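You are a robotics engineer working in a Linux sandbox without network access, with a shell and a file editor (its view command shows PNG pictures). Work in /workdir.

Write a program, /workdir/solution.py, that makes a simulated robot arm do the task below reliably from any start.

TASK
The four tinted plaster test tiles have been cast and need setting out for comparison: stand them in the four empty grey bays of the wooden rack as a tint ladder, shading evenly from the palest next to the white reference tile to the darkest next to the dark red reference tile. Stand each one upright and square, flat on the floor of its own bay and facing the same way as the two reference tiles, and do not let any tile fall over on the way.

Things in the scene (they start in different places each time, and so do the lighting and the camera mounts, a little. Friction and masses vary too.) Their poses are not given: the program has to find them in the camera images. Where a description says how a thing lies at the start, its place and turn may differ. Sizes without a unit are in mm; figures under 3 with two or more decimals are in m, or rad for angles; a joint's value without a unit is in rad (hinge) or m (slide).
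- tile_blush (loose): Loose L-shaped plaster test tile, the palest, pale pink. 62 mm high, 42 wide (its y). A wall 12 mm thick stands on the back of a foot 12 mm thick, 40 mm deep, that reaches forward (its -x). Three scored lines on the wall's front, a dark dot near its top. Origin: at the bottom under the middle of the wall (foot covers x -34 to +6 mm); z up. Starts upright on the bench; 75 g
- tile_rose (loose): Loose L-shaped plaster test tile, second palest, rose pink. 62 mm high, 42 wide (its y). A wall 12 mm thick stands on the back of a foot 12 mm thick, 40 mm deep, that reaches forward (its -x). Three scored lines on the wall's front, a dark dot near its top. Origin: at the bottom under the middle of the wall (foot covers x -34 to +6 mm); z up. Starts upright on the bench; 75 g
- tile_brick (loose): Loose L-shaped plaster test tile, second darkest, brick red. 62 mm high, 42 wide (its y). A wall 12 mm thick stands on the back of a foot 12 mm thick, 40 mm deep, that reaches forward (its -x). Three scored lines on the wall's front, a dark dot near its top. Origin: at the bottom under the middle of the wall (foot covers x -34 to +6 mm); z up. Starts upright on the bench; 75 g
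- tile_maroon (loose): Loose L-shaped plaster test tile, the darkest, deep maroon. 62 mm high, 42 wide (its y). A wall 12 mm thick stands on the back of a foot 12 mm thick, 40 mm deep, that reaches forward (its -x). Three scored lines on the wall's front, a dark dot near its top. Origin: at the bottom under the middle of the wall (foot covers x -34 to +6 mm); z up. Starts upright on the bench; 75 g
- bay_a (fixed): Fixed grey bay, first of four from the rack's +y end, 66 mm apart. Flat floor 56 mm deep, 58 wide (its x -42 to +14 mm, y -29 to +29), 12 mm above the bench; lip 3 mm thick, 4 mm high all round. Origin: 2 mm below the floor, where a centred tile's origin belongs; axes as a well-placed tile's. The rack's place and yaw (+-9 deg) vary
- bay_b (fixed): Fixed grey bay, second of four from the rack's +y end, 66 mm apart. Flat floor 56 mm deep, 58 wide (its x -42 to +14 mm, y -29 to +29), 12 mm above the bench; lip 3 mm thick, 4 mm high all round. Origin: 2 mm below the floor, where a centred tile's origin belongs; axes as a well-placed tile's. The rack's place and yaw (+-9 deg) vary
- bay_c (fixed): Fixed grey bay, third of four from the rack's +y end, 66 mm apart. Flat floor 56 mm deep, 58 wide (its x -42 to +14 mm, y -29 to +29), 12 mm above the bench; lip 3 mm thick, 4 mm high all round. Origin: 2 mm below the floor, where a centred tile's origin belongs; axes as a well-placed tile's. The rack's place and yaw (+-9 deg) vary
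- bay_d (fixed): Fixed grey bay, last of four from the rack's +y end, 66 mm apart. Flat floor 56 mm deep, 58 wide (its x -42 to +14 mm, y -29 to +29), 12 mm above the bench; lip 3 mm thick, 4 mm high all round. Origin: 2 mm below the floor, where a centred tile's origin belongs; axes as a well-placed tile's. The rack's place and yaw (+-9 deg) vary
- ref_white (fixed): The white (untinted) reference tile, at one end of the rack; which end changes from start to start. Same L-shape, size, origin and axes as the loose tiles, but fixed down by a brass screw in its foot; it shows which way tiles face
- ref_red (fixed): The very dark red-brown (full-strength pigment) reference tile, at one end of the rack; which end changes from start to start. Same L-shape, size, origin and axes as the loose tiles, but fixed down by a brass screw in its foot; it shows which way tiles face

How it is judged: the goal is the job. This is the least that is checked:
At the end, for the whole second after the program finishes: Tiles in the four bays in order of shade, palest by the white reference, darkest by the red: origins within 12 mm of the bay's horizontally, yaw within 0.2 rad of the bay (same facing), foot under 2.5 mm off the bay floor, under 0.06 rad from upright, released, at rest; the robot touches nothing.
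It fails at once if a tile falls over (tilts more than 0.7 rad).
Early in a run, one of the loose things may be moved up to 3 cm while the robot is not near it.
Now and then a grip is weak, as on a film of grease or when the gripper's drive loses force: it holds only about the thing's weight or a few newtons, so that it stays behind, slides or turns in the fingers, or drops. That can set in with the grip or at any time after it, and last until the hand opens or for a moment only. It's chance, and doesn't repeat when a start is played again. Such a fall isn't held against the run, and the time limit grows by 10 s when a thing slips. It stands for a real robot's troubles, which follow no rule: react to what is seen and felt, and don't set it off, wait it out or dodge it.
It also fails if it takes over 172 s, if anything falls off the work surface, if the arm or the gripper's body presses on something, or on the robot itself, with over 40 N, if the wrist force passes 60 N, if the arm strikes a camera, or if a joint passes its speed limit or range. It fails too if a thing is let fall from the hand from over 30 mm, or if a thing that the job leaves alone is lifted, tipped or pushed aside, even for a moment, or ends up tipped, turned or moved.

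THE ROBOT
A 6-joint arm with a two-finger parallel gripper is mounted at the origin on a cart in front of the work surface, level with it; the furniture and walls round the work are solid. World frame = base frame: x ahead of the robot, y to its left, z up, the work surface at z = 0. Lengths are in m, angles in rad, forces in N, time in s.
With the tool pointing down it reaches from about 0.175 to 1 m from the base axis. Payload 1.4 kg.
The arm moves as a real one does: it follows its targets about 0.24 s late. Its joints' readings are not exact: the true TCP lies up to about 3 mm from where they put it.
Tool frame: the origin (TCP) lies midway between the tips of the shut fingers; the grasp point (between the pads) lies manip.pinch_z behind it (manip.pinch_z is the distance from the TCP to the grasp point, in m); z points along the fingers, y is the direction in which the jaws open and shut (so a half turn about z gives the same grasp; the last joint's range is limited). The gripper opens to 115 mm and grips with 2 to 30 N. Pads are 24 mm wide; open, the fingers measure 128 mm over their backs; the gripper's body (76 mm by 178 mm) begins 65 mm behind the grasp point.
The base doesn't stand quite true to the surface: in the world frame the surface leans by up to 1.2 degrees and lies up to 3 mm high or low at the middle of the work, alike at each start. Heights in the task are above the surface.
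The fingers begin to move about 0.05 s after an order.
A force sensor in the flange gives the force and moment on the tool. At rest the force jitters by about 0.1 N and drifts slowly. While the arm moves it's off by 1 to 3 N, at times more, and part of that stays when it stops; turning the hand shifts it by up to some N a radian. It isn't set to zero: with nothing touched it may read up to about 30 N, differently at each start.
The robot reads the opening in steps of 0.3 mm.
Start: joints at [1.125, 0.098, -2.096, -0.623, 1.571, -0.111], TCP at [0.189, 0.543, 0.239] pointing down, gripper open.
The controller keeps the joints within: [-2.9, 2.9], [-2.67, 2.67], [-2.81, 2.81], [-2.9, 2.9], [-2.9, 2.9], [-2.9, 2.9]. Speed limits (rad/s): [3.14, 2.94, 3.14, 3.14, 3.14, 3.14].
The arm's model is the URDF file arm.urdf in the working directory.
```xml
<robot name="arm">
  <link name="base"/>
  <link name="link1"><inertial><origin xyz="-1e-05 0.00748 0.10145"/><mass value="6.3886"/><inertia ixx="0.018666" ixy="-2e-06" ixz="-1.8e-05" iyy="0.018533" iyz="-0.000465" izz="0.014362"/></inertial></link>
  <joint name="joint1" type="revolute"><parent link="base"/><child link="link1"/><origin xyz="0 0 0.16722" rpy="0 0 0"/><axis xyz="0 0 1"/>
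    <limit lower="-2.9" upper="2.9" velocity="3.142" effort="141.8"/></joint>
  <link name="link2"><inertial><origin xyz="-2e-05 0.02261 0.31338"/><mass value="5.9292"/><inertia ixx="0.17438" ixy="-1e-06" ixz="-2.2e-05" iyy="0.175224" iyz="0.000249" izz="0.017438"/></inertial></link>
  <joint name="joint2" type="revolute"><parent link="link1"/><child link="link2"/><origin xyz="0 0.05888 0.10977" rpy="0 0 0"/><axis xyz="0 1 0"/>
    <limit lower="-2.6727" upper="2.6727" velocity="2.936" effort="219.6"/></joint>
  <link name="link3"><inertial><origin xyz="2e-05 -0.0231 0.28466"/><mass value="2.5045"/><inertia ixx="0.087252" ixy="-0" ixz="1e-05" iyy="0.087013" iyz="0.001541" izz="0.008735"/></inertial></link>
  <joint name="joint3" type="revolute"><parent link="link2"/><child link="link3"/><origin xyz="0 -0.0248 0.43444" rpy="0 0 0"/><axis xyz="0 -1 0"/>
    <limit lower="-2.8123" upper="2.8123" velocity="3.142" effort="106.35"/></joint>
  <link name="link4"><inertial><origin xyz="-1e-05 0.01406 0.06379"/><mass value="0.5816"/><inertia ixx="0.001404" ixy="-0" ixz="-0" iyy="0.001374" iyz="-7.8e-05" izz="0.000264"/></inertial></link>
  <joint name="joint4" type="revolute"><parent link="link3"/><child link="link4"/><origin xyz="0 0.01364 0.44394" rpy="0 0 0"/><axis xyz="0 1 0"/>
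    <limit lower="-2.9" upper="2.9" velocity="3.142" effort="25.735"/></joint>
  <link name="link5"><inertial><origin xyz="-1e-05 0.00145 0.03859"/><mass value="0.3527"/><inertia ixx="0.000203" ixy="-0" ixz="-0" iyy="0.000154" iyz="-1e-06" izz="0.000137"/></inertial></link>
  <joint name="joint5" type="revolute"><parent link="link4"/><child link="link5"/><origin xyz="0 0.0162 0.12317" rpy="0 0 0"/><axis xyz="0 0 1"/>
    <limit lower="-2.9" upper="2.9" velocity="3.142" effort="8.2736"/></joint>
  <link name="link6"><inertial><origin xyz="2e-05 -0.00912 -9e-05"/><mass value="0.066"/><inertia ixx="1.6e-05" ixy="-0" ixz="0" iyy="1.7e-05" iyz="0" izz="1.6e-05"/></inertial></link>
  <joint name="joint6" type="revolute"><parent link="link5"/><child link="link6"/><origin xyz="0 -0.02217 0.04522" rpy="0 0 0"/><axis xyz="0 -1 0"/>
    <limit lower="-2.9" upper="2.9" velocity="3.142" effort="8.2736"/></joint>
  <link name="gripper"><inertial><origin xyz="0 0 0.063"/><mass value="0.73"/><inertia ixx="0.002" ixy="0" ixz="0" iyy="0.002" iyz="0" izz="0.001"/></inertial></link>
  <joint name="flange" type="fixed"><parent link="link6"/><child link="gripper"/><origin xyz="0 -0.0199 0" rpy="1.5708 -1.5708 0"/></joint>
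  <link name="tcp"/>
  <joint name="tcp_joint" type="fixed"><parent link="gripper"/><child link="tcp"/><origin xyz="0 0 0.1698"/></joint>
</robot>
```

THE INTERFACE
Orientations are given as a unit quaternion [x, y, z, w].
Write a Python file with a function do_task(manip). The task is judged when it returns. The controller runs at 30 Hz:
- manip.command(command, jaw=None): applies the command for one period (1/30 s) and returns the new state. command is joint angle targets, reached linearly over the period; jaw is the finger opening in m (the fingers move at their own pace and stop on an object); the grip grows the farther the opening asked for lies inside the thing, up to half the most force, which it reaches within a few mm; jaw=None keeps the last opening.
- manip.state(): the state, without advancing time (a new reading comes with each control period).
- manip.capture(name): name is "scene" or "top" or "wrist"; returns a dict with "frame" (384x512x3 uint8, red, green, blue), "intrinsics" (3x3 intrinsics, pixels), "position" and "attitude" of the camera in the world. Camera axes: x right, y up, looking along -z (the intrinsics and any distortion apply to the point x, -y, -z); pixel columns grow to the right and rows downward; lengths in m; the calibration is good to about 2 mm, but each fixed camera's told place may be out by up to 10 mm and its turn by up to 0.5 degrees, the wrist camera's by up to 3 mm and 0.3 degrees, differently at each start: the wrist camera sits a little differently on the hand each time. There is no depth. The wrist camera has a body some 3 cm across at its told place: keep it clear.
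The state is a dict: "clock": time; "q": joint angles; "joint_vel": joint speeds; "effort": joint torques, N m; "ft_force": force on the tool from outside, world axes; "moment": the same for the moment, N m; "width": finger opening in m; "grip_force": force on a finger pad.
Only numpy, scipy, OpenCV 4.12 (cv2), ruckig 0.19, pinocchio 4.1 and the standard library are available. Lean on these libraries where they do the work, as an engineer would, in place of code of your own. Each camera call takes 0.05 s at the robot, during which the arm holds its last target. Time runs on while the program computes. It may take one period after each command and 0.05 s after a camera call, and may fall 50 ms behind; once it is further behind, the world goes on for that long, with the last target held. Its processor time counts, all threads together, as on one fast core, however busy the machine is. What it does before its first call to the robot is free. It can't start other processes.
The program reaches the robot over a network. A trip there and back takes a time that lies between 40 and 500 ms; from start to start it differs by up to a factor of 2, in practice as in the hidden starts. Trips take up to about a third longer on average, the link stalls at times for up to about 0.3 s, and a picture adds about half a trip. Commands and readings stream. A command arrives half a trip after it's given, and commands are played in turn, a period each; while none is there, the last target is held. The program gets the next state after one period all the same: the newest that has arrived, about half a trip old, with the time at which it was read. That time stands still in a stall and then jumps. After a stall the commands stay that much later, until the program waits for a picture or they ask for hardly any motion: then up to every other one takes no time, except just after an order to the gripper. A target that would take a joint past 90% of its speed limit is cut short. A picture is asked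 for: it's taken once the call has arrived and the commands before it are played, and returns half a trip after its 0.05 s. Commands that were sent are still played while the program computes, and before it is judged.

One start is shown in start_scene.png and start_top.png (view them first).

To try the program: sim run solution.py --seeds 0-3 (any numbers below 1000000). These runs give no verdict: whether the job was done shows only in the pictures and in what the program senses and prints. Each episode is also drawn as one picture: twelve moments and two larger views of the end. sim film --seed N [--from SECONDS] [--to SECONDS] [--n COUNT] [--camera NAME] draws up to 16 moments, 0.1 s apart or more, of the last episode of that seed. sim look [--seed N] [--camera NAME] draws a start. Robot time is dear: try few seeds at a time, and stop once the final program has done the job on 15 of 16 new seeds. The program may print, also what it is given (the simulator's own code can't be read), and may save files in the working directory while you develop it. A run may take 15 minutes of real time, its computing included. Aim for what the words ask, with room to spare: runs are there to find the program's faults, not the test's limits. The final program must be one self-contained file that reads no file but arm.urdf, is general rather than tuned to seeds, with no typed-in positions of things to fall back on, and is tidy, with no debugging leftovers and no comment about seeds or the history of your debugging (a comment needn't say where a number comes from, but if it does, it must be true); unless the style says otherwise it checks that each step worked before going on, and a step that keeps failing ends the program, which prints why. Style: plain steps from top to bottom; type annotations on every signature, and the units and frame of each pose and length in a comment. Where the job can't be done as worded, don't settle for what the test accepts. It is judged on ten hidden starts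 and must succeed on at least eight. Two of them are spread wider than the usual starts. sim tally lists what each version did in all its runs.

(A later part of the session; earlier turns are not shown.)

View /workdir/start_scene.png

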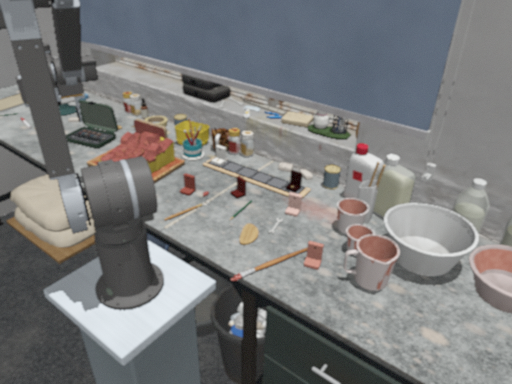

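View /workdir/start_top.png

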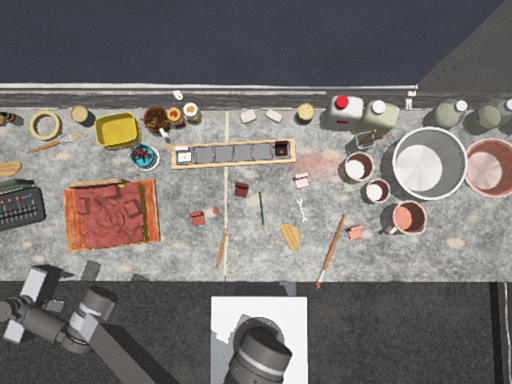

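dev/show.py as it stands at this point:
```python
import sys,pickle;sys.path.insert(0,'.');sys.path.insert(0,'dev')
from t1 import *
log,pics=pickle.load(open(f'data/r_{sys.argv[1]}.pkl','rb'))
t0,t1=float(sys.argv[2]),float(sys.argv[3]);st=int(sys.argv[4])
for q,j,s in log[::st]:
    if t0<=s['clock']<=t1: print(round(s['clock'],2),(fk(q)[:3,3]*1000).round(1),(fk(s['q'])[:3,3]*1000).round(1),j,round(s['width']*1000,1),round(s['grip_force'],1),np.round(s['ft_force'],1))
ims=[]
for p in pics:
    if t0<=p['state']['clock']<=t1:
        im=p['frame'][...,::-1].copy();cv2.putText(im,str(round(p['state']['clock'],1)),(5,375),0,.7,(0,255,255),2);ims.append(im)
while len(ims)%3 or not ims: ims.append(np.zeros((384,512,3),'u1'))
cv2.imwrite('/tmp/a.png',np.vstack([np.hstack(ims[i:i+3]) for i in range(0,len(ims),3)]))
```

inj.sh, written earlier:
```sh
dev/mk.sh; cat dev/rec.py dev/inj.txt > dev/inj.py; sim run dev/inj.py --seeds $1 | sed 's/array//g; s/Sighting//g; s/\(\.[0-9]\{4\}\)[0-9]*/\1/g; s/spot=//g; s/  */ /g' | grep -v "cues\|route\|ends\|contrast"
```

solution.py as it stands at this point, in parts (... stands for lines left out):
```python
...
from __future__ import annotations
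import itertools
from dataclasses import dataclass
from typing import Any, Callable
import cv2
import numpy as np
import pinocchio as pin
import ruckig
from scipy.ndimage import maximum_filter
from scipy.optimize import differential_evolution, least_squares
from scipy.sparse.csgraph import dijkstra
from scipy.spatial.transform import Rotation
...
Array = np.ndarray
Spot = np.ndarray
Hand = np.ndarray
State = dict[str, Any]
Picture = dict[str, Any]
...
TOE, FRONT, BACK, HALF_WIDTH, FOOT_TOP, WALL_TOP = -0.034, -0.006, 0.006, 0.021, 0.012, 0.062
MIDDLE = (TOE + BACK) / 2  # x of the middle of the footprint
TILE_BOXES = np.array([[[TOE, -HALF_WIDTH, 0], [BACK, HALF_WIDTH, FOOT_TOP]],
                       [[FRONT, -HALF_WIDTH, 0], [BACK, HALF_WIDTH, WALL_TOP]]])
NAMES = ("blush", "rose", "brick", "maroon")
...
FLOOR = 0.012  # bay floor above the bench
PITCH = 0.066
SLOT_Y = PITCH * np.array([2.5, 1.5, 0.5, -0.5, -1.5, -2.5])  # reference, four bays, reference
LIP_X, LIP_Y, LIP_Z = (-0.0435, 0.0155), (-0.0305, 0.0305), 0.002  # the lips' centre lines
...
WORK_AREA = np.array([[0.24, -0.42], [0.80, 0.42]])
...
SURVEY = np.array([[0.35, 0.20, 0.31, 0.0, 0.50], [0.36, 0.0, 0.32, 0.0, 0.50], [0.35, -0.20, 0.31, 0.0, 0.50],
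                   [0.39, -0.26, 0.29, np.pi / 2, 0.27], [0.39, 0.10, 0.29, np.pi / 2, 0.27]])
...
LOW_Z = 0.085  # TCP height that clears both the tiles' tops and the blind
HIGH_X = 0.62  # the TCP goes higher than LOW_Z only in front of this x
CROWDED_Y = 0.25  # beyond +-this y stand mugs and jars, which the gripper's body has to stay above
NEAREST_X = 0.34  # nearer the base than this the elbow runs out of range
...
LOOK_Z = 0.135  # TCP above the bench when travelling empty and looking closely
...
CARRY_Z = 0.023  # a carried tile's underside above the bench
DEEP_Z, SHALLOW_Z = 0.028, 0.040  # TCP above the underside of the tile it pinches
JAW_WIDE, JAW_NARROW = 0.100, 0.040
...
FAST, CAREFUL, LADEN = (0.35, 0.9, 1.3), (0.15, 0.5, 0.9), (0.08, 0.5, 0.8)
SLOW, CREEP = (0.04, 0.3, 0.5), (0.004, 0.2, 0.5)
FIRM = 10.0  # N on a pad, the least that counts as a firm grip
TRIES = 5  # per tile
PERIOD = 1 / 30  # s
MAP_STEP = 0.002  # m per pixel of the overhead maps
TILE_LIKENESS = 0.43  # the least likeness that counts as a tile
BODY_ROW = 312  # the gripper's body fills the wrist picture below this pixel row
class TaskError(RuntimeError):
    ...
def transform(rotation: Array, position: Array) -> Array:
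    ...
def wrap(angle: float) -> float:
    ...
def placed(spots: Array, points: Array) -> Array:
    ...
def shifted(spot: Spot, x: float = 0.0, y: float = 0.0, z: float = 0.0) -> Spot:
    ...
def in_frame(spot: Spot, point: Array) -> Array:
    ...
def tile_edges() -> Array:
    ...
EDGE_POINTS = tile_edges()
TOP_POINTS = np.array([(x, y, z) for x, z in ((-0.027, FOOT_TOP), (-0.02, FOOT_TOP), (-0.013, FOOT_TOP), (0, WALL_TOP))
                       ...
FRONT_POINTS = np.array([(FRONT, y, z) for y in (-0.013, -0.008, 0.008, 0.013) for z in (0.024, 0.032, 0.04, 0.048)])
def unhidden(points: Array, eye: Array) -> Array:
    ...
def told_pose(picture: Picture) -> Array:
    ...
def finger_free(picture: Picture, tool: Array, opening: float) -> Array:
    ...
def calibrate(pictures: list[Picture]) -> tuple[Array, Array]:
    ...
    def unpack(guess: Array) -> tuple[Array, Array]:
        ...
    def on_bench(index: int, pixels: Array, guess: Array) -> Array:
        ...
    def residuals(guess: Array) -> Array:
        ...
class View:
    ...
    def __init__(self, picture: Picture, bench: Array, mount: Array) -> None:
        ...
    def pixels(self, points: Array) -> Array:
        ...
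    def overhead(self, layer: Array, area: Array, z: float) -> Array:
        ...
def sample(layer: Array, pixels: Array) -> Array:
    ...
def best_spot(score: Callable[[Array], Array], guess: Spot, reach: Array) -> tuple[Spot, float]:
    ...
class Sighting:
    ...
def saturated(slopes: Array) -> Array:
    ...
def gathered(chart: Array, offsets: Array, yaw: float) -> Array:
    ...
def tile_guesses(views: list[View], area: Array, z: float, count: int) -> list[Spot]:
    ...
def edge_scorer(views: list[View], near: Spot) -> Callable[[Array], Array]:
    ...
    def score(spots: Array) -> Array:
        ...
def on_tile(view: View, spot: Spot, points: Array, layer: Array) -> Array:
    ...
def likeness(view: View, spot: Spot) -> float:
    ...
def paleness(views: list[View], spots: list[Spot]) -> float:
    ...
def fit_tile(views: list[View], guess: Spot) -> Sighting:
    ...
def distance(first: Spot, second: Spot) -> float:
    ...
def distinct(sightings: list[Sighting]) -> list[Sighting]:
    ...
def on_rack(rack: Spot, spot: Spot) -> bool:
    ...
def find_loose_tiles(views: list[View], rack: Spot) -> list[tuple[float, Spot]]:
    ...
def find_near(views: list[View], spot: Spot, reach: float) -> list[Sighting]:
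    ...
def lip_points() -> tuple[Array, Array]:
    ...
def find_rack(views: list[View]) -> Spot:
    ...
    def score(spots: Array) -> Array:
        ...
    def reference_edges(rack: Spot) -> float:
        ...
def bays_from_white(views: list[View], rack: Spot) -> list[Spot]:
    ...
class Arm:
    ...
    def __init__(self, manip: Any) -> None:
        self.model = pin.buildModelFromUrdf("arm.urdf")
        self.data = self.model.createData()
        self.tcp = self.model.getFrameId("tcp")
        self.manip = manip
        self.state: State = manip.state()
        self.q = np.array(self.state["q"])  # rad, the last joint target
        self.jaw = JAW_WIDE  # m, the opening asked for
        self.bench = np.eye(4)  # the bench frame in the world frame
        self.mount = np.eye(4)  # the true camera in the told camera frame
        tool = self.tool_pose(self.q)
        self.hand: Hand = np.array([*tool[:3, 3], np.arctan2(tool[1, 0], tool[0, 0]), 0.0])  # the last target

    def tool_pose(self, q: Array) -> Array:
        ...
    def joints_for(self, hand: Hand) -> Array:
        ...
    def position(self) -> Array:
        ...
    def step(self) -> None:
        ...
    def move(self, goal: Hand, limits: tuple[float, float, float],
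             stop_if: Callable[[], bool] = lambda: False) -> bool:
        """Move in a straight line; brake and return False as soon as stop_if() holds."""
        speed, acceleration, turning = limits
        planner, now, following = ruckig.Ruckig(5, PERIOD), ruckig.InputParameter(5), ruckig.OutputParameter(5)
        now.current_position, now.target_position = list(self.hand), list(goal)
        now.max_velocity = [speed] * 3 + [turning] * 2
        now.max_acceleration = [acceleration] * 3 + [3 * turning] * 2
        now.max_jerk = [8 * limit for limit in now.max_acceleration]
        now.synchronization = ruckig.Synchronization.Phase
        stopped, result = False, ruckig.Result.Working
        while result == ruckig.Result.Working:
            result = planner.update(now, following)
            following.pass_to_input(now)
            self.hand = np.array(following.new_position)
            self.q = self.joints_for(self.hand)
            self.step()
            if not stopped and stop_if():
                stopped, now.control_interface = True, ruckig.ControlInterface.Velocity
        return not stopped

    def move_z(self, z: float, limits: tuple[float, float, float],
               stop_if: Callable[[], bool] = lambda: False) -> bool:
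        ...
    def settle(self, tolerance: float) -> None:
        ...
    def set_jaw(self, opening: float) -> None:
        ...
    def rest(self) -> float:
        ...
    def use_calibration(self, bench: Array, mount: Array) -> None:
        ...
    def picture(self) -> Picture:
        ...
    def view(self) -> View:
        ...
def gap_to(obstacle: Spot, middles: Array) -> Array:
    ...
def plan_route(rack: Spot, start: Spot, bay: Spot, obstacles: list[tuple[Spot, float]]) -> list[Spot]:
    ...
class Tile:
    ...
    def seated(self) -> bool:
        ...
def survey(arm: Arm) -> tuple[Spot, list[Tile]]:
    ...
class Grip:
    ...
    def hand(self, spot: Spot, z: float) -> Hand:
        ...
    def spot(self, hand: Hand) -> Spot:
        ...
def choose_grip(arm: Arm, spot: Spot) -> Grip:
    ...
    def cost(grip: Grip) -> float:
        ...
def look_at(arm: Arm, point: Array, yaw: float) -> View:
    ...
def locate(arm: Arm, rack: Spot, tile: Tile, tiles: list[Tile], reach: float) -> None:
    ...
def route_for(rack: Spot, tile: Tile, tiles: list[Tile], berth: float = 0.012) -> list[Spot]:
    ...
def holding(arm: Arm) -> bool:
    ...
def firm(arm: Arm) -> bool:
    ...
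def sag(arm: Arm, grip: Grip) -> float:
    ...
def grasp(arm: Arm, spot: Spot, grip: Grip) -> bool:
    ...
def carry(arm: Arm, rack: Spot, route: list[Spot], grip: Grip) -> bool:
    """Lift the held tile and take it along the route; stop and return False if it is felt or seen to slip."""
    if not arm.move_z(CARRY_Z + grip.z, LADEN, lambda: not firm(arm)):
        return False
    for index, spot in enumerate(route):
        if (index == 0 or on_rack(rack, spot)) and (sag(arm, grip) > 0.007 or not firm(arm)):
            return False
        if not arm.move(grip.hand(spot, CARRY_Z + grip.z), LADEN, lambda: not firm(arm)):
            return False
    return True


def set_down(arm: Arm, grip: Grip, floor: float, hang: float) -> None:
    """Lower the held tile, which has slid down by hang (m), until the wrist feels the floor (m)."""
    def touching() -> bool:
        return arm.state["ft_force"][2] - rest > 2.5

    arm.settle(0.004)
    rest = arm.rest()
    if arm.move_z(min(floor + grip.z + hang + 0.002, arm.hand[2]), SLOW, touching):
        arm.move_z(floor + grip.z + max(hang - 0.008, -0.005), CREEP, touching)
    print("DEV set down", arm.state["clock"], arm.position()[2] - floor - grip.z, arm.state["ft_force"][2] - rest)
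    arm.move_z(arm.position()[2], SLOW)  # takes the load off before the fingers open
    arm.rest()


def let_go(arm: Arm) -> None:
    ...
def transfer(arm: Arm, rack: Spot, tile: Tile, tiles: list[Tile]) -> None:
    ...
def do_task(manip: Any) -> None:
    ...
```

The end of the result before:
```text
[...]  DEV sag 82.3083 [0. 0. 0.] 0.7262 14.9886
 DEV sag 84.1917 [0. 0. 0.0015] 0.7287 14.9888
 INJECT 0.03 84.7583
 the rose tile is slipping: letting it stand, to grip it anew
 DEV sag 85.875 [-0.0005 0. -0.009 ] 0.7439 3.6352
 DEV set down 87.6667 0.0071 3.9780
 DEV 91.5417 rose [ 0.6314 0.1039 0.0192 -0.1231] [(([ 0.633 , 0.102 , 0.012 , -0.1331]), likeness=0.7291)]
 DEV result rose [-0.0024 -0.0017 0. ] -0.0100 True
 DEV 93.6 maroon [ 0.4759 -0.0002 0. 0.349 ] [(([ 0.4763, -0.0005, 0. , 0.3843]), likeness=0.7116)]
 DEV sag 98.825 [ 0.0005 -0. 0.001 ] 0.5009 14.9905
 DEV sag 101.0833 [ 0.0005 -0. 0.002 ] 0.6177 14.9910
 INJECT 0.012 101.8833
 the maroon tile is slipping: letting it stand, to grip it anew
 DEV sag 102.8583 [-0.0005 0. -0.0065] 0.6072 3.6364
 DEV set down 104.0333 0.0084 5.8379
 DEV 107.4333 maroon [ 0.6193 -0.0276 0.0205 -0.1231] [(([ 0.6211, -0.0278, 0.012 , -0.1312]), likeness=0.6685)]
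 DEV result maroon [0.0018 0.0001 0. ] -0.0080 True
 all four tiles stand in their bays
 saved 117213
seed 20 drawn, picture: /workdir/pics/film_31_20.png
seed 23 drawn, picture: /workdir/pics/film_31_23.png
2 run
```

```bash
cd /workdir; python3 dev/show.py 96907 27.5 36 3 | head -n 34
```

View /tmp/a.png

```text
27.79 [572.   39.2  53.9] [571.8  39.6  54. ] 0.0 12.1 15.0 [13.3 -9.7  1. ]
27.9 [574.9  39.2  53.9] [571.8  39.4  53.9] 0.0 12.1 15.0 [13.5 -9.8  1. ]
28.0 [581.8  39.2  53.9] [571.8  39.4  53.9] 0.0 12.1 15.0 [ 13.6 -10.1   1. ]
28.07 [589.8  39.2  53.9] [571.9  39.3  53.9] 0.0126 12.1 15.0 [ 13.2 -10.    1.2]
28.16 [597.8  39.2  53.9] [572.4  39.3  53.9] 0.0126 12.1 15.0 [ 13.4 -10.2   1.5]
28.3 [605.8  39.2  53.9] [577.2  39.1  54. ] 0.0119 12.1 0.0 [ 13.3 -10.2   1.5]
28.39 [613.1  39.2  53.9] [583.3  38.7  54.2] 0.0119 12.6 0.1 [ 13.4 -10.    2.4]
28.49 [616.8  39.2  53.9] [589.6  38.5  54. ] 0.0119 13.5 16.7 [  1.4 -10.3  16. ]
28.6 [617.2  39.2  53.9] [597.3  38.5  54.4] 0.0119 16.4 17.5 [  3.6 -10.7  14.5]
28.69 [617.2  39.2  53.9] [603.9  38.5  54.1] 0.0119 18.7 18.0 [  4.  -10.3  11.1]
28.8 [617.2  39.2  53.9] [609.9  38.5  53.1] 0.0119 20.7 17.9 [ 4.6 -9.6  7.8]
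28.89 [617.2  39.2  53.9] [612.8  38.5  52.4] 0.0119 21.5 17.8 [  5.1 -10.    7.2]
29.0 [617.2  39.2  53.9] [614.2  38.5  52.1] 0.0119 21.8 17.6 [  4.4 -10.    6.4]
29.38 [617.2  39.2  53.9] [615.1  38.5  51.9] 0.04 21.8 17.5 [  4.  -10.3   5.8]
29.38 [617.2  39.2  53.9] [615.1  38.5  51.9] 0.04 21.8 17.5 [  4.  -10.3   5.8]
29.6 [617.2  39.2  53.9] [615.1  38.5  51.9] 0.04 21.8 17.6 [  4.1 -10.1   6. ]
29.71 [617.2  39.2  53.9] [615.5  38.5  52.2] 0.04 23.0 0.0 [ 13.1 -10.7   1.2]
29.78 [617.2  39.2  53.9] [617.3  38.4  53.4] 0.04 31.9 0.0 [ 12.6 -10.4   2.7]
29.91 [617.2  39.2  53.9] [618.   38.6  53.9] 0.04 39.3 0.0 [ 12.9 -10.7   2.1]
29.97 [617.2  39.1  55.4] [618.   38.7  53.9] 0.04 39.9 0.0 [ 13.  -10.8   2.1]
30.11 [617.2  39.1  61.5] [618.1  38.9  54. ] 0.04 39.9 0.0 [ 12.6 -10.2   2.1]
30.13 [617.2  38.9  71.1] [618.1  39.   54. ] 0.04 39.9 0.0 [ 12.7 -10.3   2.3]
30.13 [617.2  38.8  80.7] [618.1  39.   54. ] 0.04 39.9 0.0 [ 12.7 -10.3   2.3]
30.41 [617.2  38.7  86.5] [618.3  39.1  55. ] 0.04 39.9 0.0 [ 12.9 -10.6   1.9]
30.49 [617.2  38.7  87.8] [618.2  39.1  56.9] 0.04 39.9 0.0 [ 13.2 -10.7   1.5]
30.6 [617.2  38.7  87.9] [617.6  39.1  60.8] 0.04 39.9 0.0 [13.3 -9.7  1.2]
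30.71 [617.2  38.7  87.9] [617.3  39.1  68.4] 0.04 39.9 0.0 [ 12.7 -10.2   1.4]
30.81 [617.2  38.7  87.9] [617.5  39.1  77.2] 0.04 39.9 0.0 [ 13.5 -10.2   2.2]
30.9 [617.2  38.7  87.9] [617.6  39.1  83.4] 0.04 39.9 0.0 [ 13.6 -11.    1.9]
31.01 [617.2  38.7  87.9] [617.4  39.1  86.5] 0.04 39.9 0.0 [ 13.  -10.1   1.5]
31.07 [617.2  38.8  87.9] [617.2  39.1  86.8] 0.1 39.9 0.0 [ 12.6 -10.4   1.2]
31.18 [615.   40.1  90.7] [616.9  39.2  86.7] 0.1 39.9 0.0 [ 12.9 -10.1   1.1]
31.28 [606.4  45.3 101.5] [616.8  39.2  86.8] 0.1 39.9 0.0 [ 12.9 -10.3   1.2]
31.41 [593.8  53.1 117.5] [617.   39.   87.3] 0.1 49.9 0.0 [ 13.  -10.5   1.3]
```

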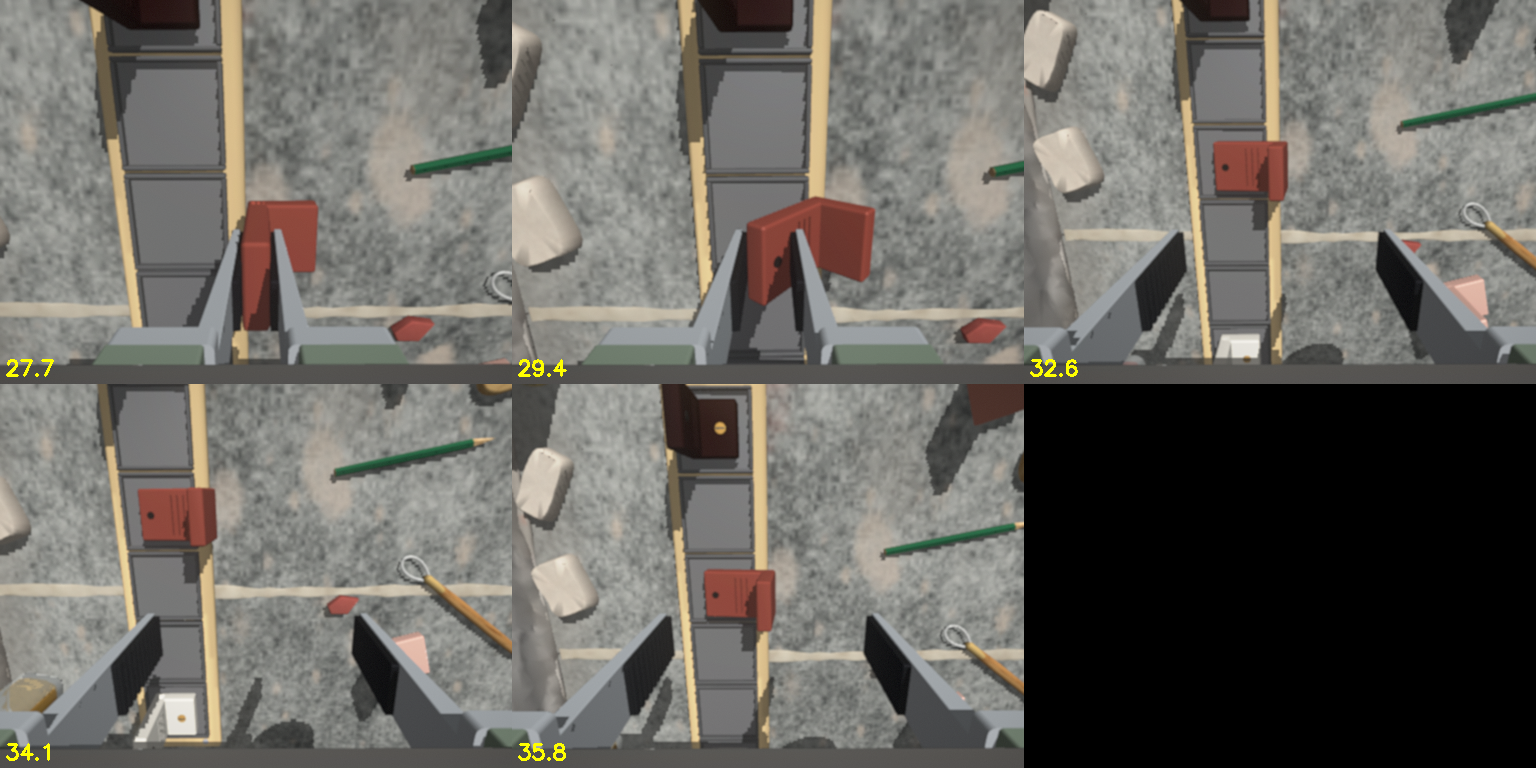

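```bash
cd /workdir; python3 - <<'E'
s=open('solution.py').read()
def rep(a,b,n=1):
    global s
    assert s.count(a)>=1,a
    s=s.replace(a,b)
def between(a,b,new):
    global s
    i=s.index(a);j=s.index(b,i);s=s[:i]+new+s[j:]
rep('''0.0])  # the last target
''','''0.0])  # the last target
        self.felt_at = tool[:3, 3]  # m, bench frame: where the TCP was when a move was last told to stop
''')
rep('''                stopped, now.control_interface = True, ruckig.ControlInterface.Velocity
''','''                stopped, self.felt_at = True, self.position()
                now.control_interface = ruckig.ControlInterface.Velocity
''')
between("    if not arm.move_z(CARRY_Z + grip.z, LADEN","def set_down",'''    arm.move_z(CARRY_Z + grip.z, LADEN)
    for index, spot in enumerate(route):
        entering = on_rack(rack, spot)
        if (index == 0 or entering) and (sag(arm, grip) > 0.007 or not firm(arm)):
            return False
        if not arm.move(grip.hand(spot, CARRY_Z + grip.z), SLOW if entering else LADEN, lambda: not firm(arm)):
            # The hand runs on and may have leant the tile over: going back stands it up again.
            held = grip.spot(arm.hand)
            arm.move(grip.hand(shifted(held, x=in_frame(held, arm.felt_at)[0]), arm.hand[2]), LADEN)
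            return False
    return True


''')
open('solution.py','w').write(s)
E
sed -i 's/^DIST=.*/DIST=[[0.052,0.058,0.045,0.036],[0.055,0.10,0.048,0.04]]/' dev/inj.txt; bash dev/inj.sh 20,23 | grep -v "sag\|set down"
```

```text
seed 20: ran (170.77 s, 6.39 s of it while the program computed)
 peaks (forces smoothed over 0.04 s; joint_speed as a share of its limit): {'wrist_N': 37.94, 'joint_speed': 0.49}
 printed:
 DEV 12.5417 [ 0.6378 0.0728 0.012 -0.002 ] [(16.6699, ([0.4069, 0.1846, 0. , 0.2721])), (15.5497, ([ 0.4096, -0.1228, 0. , 0.3238])), (13.8421, ([0.517 , 0.2276, 0. , 0.0862])), (11.9154, ([ 0.3306, -0.3472, 0. , -0.3494]))]
 DEV 18.675 brick [0.517 0.2276 0. 0.0862] [(([0.5157, 0.228 , 0. , 0.0708]), likeness=0.7302)]
 INJECT 0.055 27.575
 the brick tile is slipping: letting it stand, to grip it anew
 DEV 34.4167 brick [ 0.5776 0.0399 0.0213 -0.002 ] [(([ 0.5738, 0.039 , 0. , -0.0592]), likeness=0.5288)]
 DEV result brick [-0.064 -0.0009 -0.012 ] -0.0571 False
 DEV 35.8167 brick [ 0.5738 0.039 0. -0.0592] [(([ 0.5735, 0.039 , 0. , -0.0467]), likeness=0.5663)]
 no firm grip on the brick tile
 DEV 41.2 brick [ 0.5735 0.039 0. -0.0467] [(([ 0.5732, 0.0391, 0. , -0.0441]), likeness=0.5589)]
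 no firm grip on the brick tile
 DEV 46.575 brick [ 0.5732 0.0391 0. -0.0441] [(([ 0.5707, 0.0399, 0. , -0.0051]), likeness=0.7172)]
 DEV 59.7583 brick [ 0.6378 0.0398 0.012 -0.002 ] [(([ 0.6393, 0.0396, 0.012 , -0.0089]), likeness=0.7123)]
 DEV result brick [ 0.0015 -0.0001 0. ] -0.0069 True
 DEV 61.95 rose [ 0.4096 -0.1228 0. 0.3238] [(([ 0.41 , -0.1228, 0. , 0.3405]), likeness=0.7369)]
 INJECT 0.1 69.7833
 the rose tile is slipping: letting it stand, to grip it anew
 DEV 78.05 rose [0.5352 0.101 0.0178 0.0051] [(([ 0.5347, 0.0991, 0. , -0.0023]), likeness=0.7413)]
 DEV result rose [-0.1031 -0.0069 -0.012 ] -0.0002 False
 DEV 78.8 rose [ 0.5347 0.0991 0. -0.0023] [(([ 0.5348, 0.0991, 0. , -0.0046]), likeness=0.7401)]
 DEV 93.775 rose [ 0.6379 0.1058 0.012 -0.002 ] [(([ 0.6396, 0.1056, 0.012 , -0.0037]), likeness=0.7282)]
 DEV result rose [ 0.0017 -0.0002 0. ] -0.0016 True
 DEV 95.9667 blush [0.4069 0.1846 0. 0.2721] [(([0.4068, 0.1843, 0. , 0.2787]), likeness=0.6916)]
 INJECT 0.048 105.8583
 the blush tile is slipping: letting it stand, to grip it anew
 DEV 112.725 blush [0.5857 0.1725 0.0185 0.0327] [(([0.5682, 0.1717, 0. , 0.0396]), likeness=0.6770)]
 DEV result blush [-0.0698 -0.0002 -0.012 ] 0.0416 False
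 DEV 114.0167 blush [0.5682 0.1717 0. 0.0396] [(([0.5682, 0.1718, 0. , 0.0384]), likeness=0.6767)]
 DEV 127.25 blush [ 0.638 0.1718 0.0124 -0.002 ] [(([ 0.6398, 0.1717, 0.012 , -0.0059]), likeness=0.7034)]
 DEV result blush [ 0.0018 -0. 0. ] -0.0039 True
 DEV 130.3167 maroon [ 0.3306 -0.3472 0. -0.3494] [(([ 0.3311, -0.3477, 0. , -0.376 ]), likeness=0.6715)]
 INJECT 0.04 141.375
 the maroon tile is slipping: letting it stand, to grip it anew
 DEV 148.1917 maroon [ 0.5912 -0.0262 0.0223 -0.002 ] [(([ 0.5742, -0.0262, 0. , -0.0497]), likeness=0.5292)]
 DEV result maroon [-0.0634 -0.0001 -0.012 ] -0.0477 False
 DEV 149.6333 maroon [ 0.5742 -0.0262 0. -0.0497] [(([ 0.575 , -0.0255, 0. , -0.033 ]), likeness=0.5334)]
 no firm grip on the maroon tile
 DEV 155.1333 maroon [ 0.575 -0.0255 0. -0.033 ] [(([ 0.5745, -0.0251, 0. , -0.02 ]), likeness=0.5379)]
 DEV 169.1333 maroon [ 0.6376 -0.0262 0.0086 -0.002 ] [(([ 0.6383, -0.0228, 0.012 , 0.0336]), likeness=0.6530)]
 DEV result maroon [0.0006 0.0034 0. ] 0.0356 True
 all four tiles stand in their bays
 saved 96907
seed 23: stopped at 41.18 s: the force at the wrist passed 60 N (41.18 s, 3.02 s of it while the program computed)
 peaks (forces smoothed over 0.04 s; joint_speed as a share of its limit): {'wrist_N': 60.72, 'joint_speed': 0.43}
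 printed:
 DEV 11.6583 [ 0.6315 0.0706 0.012 -0.1231] [(16.5202, ([ 0.529 , 0.0765, 0. , -0.1695])), (15.4818, ([ 0.5077, 0.185 , 0. , -0.3015])), (13.6858, ([ 0.5851, -0.2091, 0. , 0.286 ])), (11.2331, ([ 0.4759, -0.0002, 0. , 0.349 ]))]
 DEV 15.7833 brick [ 0.5851 -0.2091 0. 0.286 ] [(([ 0.5846, -0.208 , 0. , 0.3047]), likeness=0.6950)]
 DEV 18.2 blush [ 0.529 0.0765 0. -0.1695] [(([ 0.5282, 0.0767, 0. , -0.157 ]), likeness=0.7261)]
 DEV 20.375 brick [ 0.5846 -0.208 0. 0.3047] [(([ 0.5846, -0.2079, 0. , 0.3061]), likeness=0.6890)]
 INJECT 0.052 29.9417
 the brick tile is slipping: letting it stand, to grip it anew
 DEV 35.975 brick [ 0.5822 0.0191 0.0228 -0.1231] [(([ 0.5662, 0.0201, 0. , -0.0865]), likeness=0.5602)]
 DEV result brick [-0.0586 -0.0252 -0.012 ] 0.0365 False
 DEV 37.175 brick [ 0.5662 0.0201 0. -0.0865] []
 DEV 38.575 brick [ 0.5662 0.0201 0. -0.0865] [(([ 0.5681, 0.0179, 0. , -0.1404]), likeness=0.5882)]
 saved 117213
seed 20 drawn, picture: /workdir/pics/film_33_20.png
seed 23 drawn, picture: /workdir/pics/film_33_23.png
2 run
```

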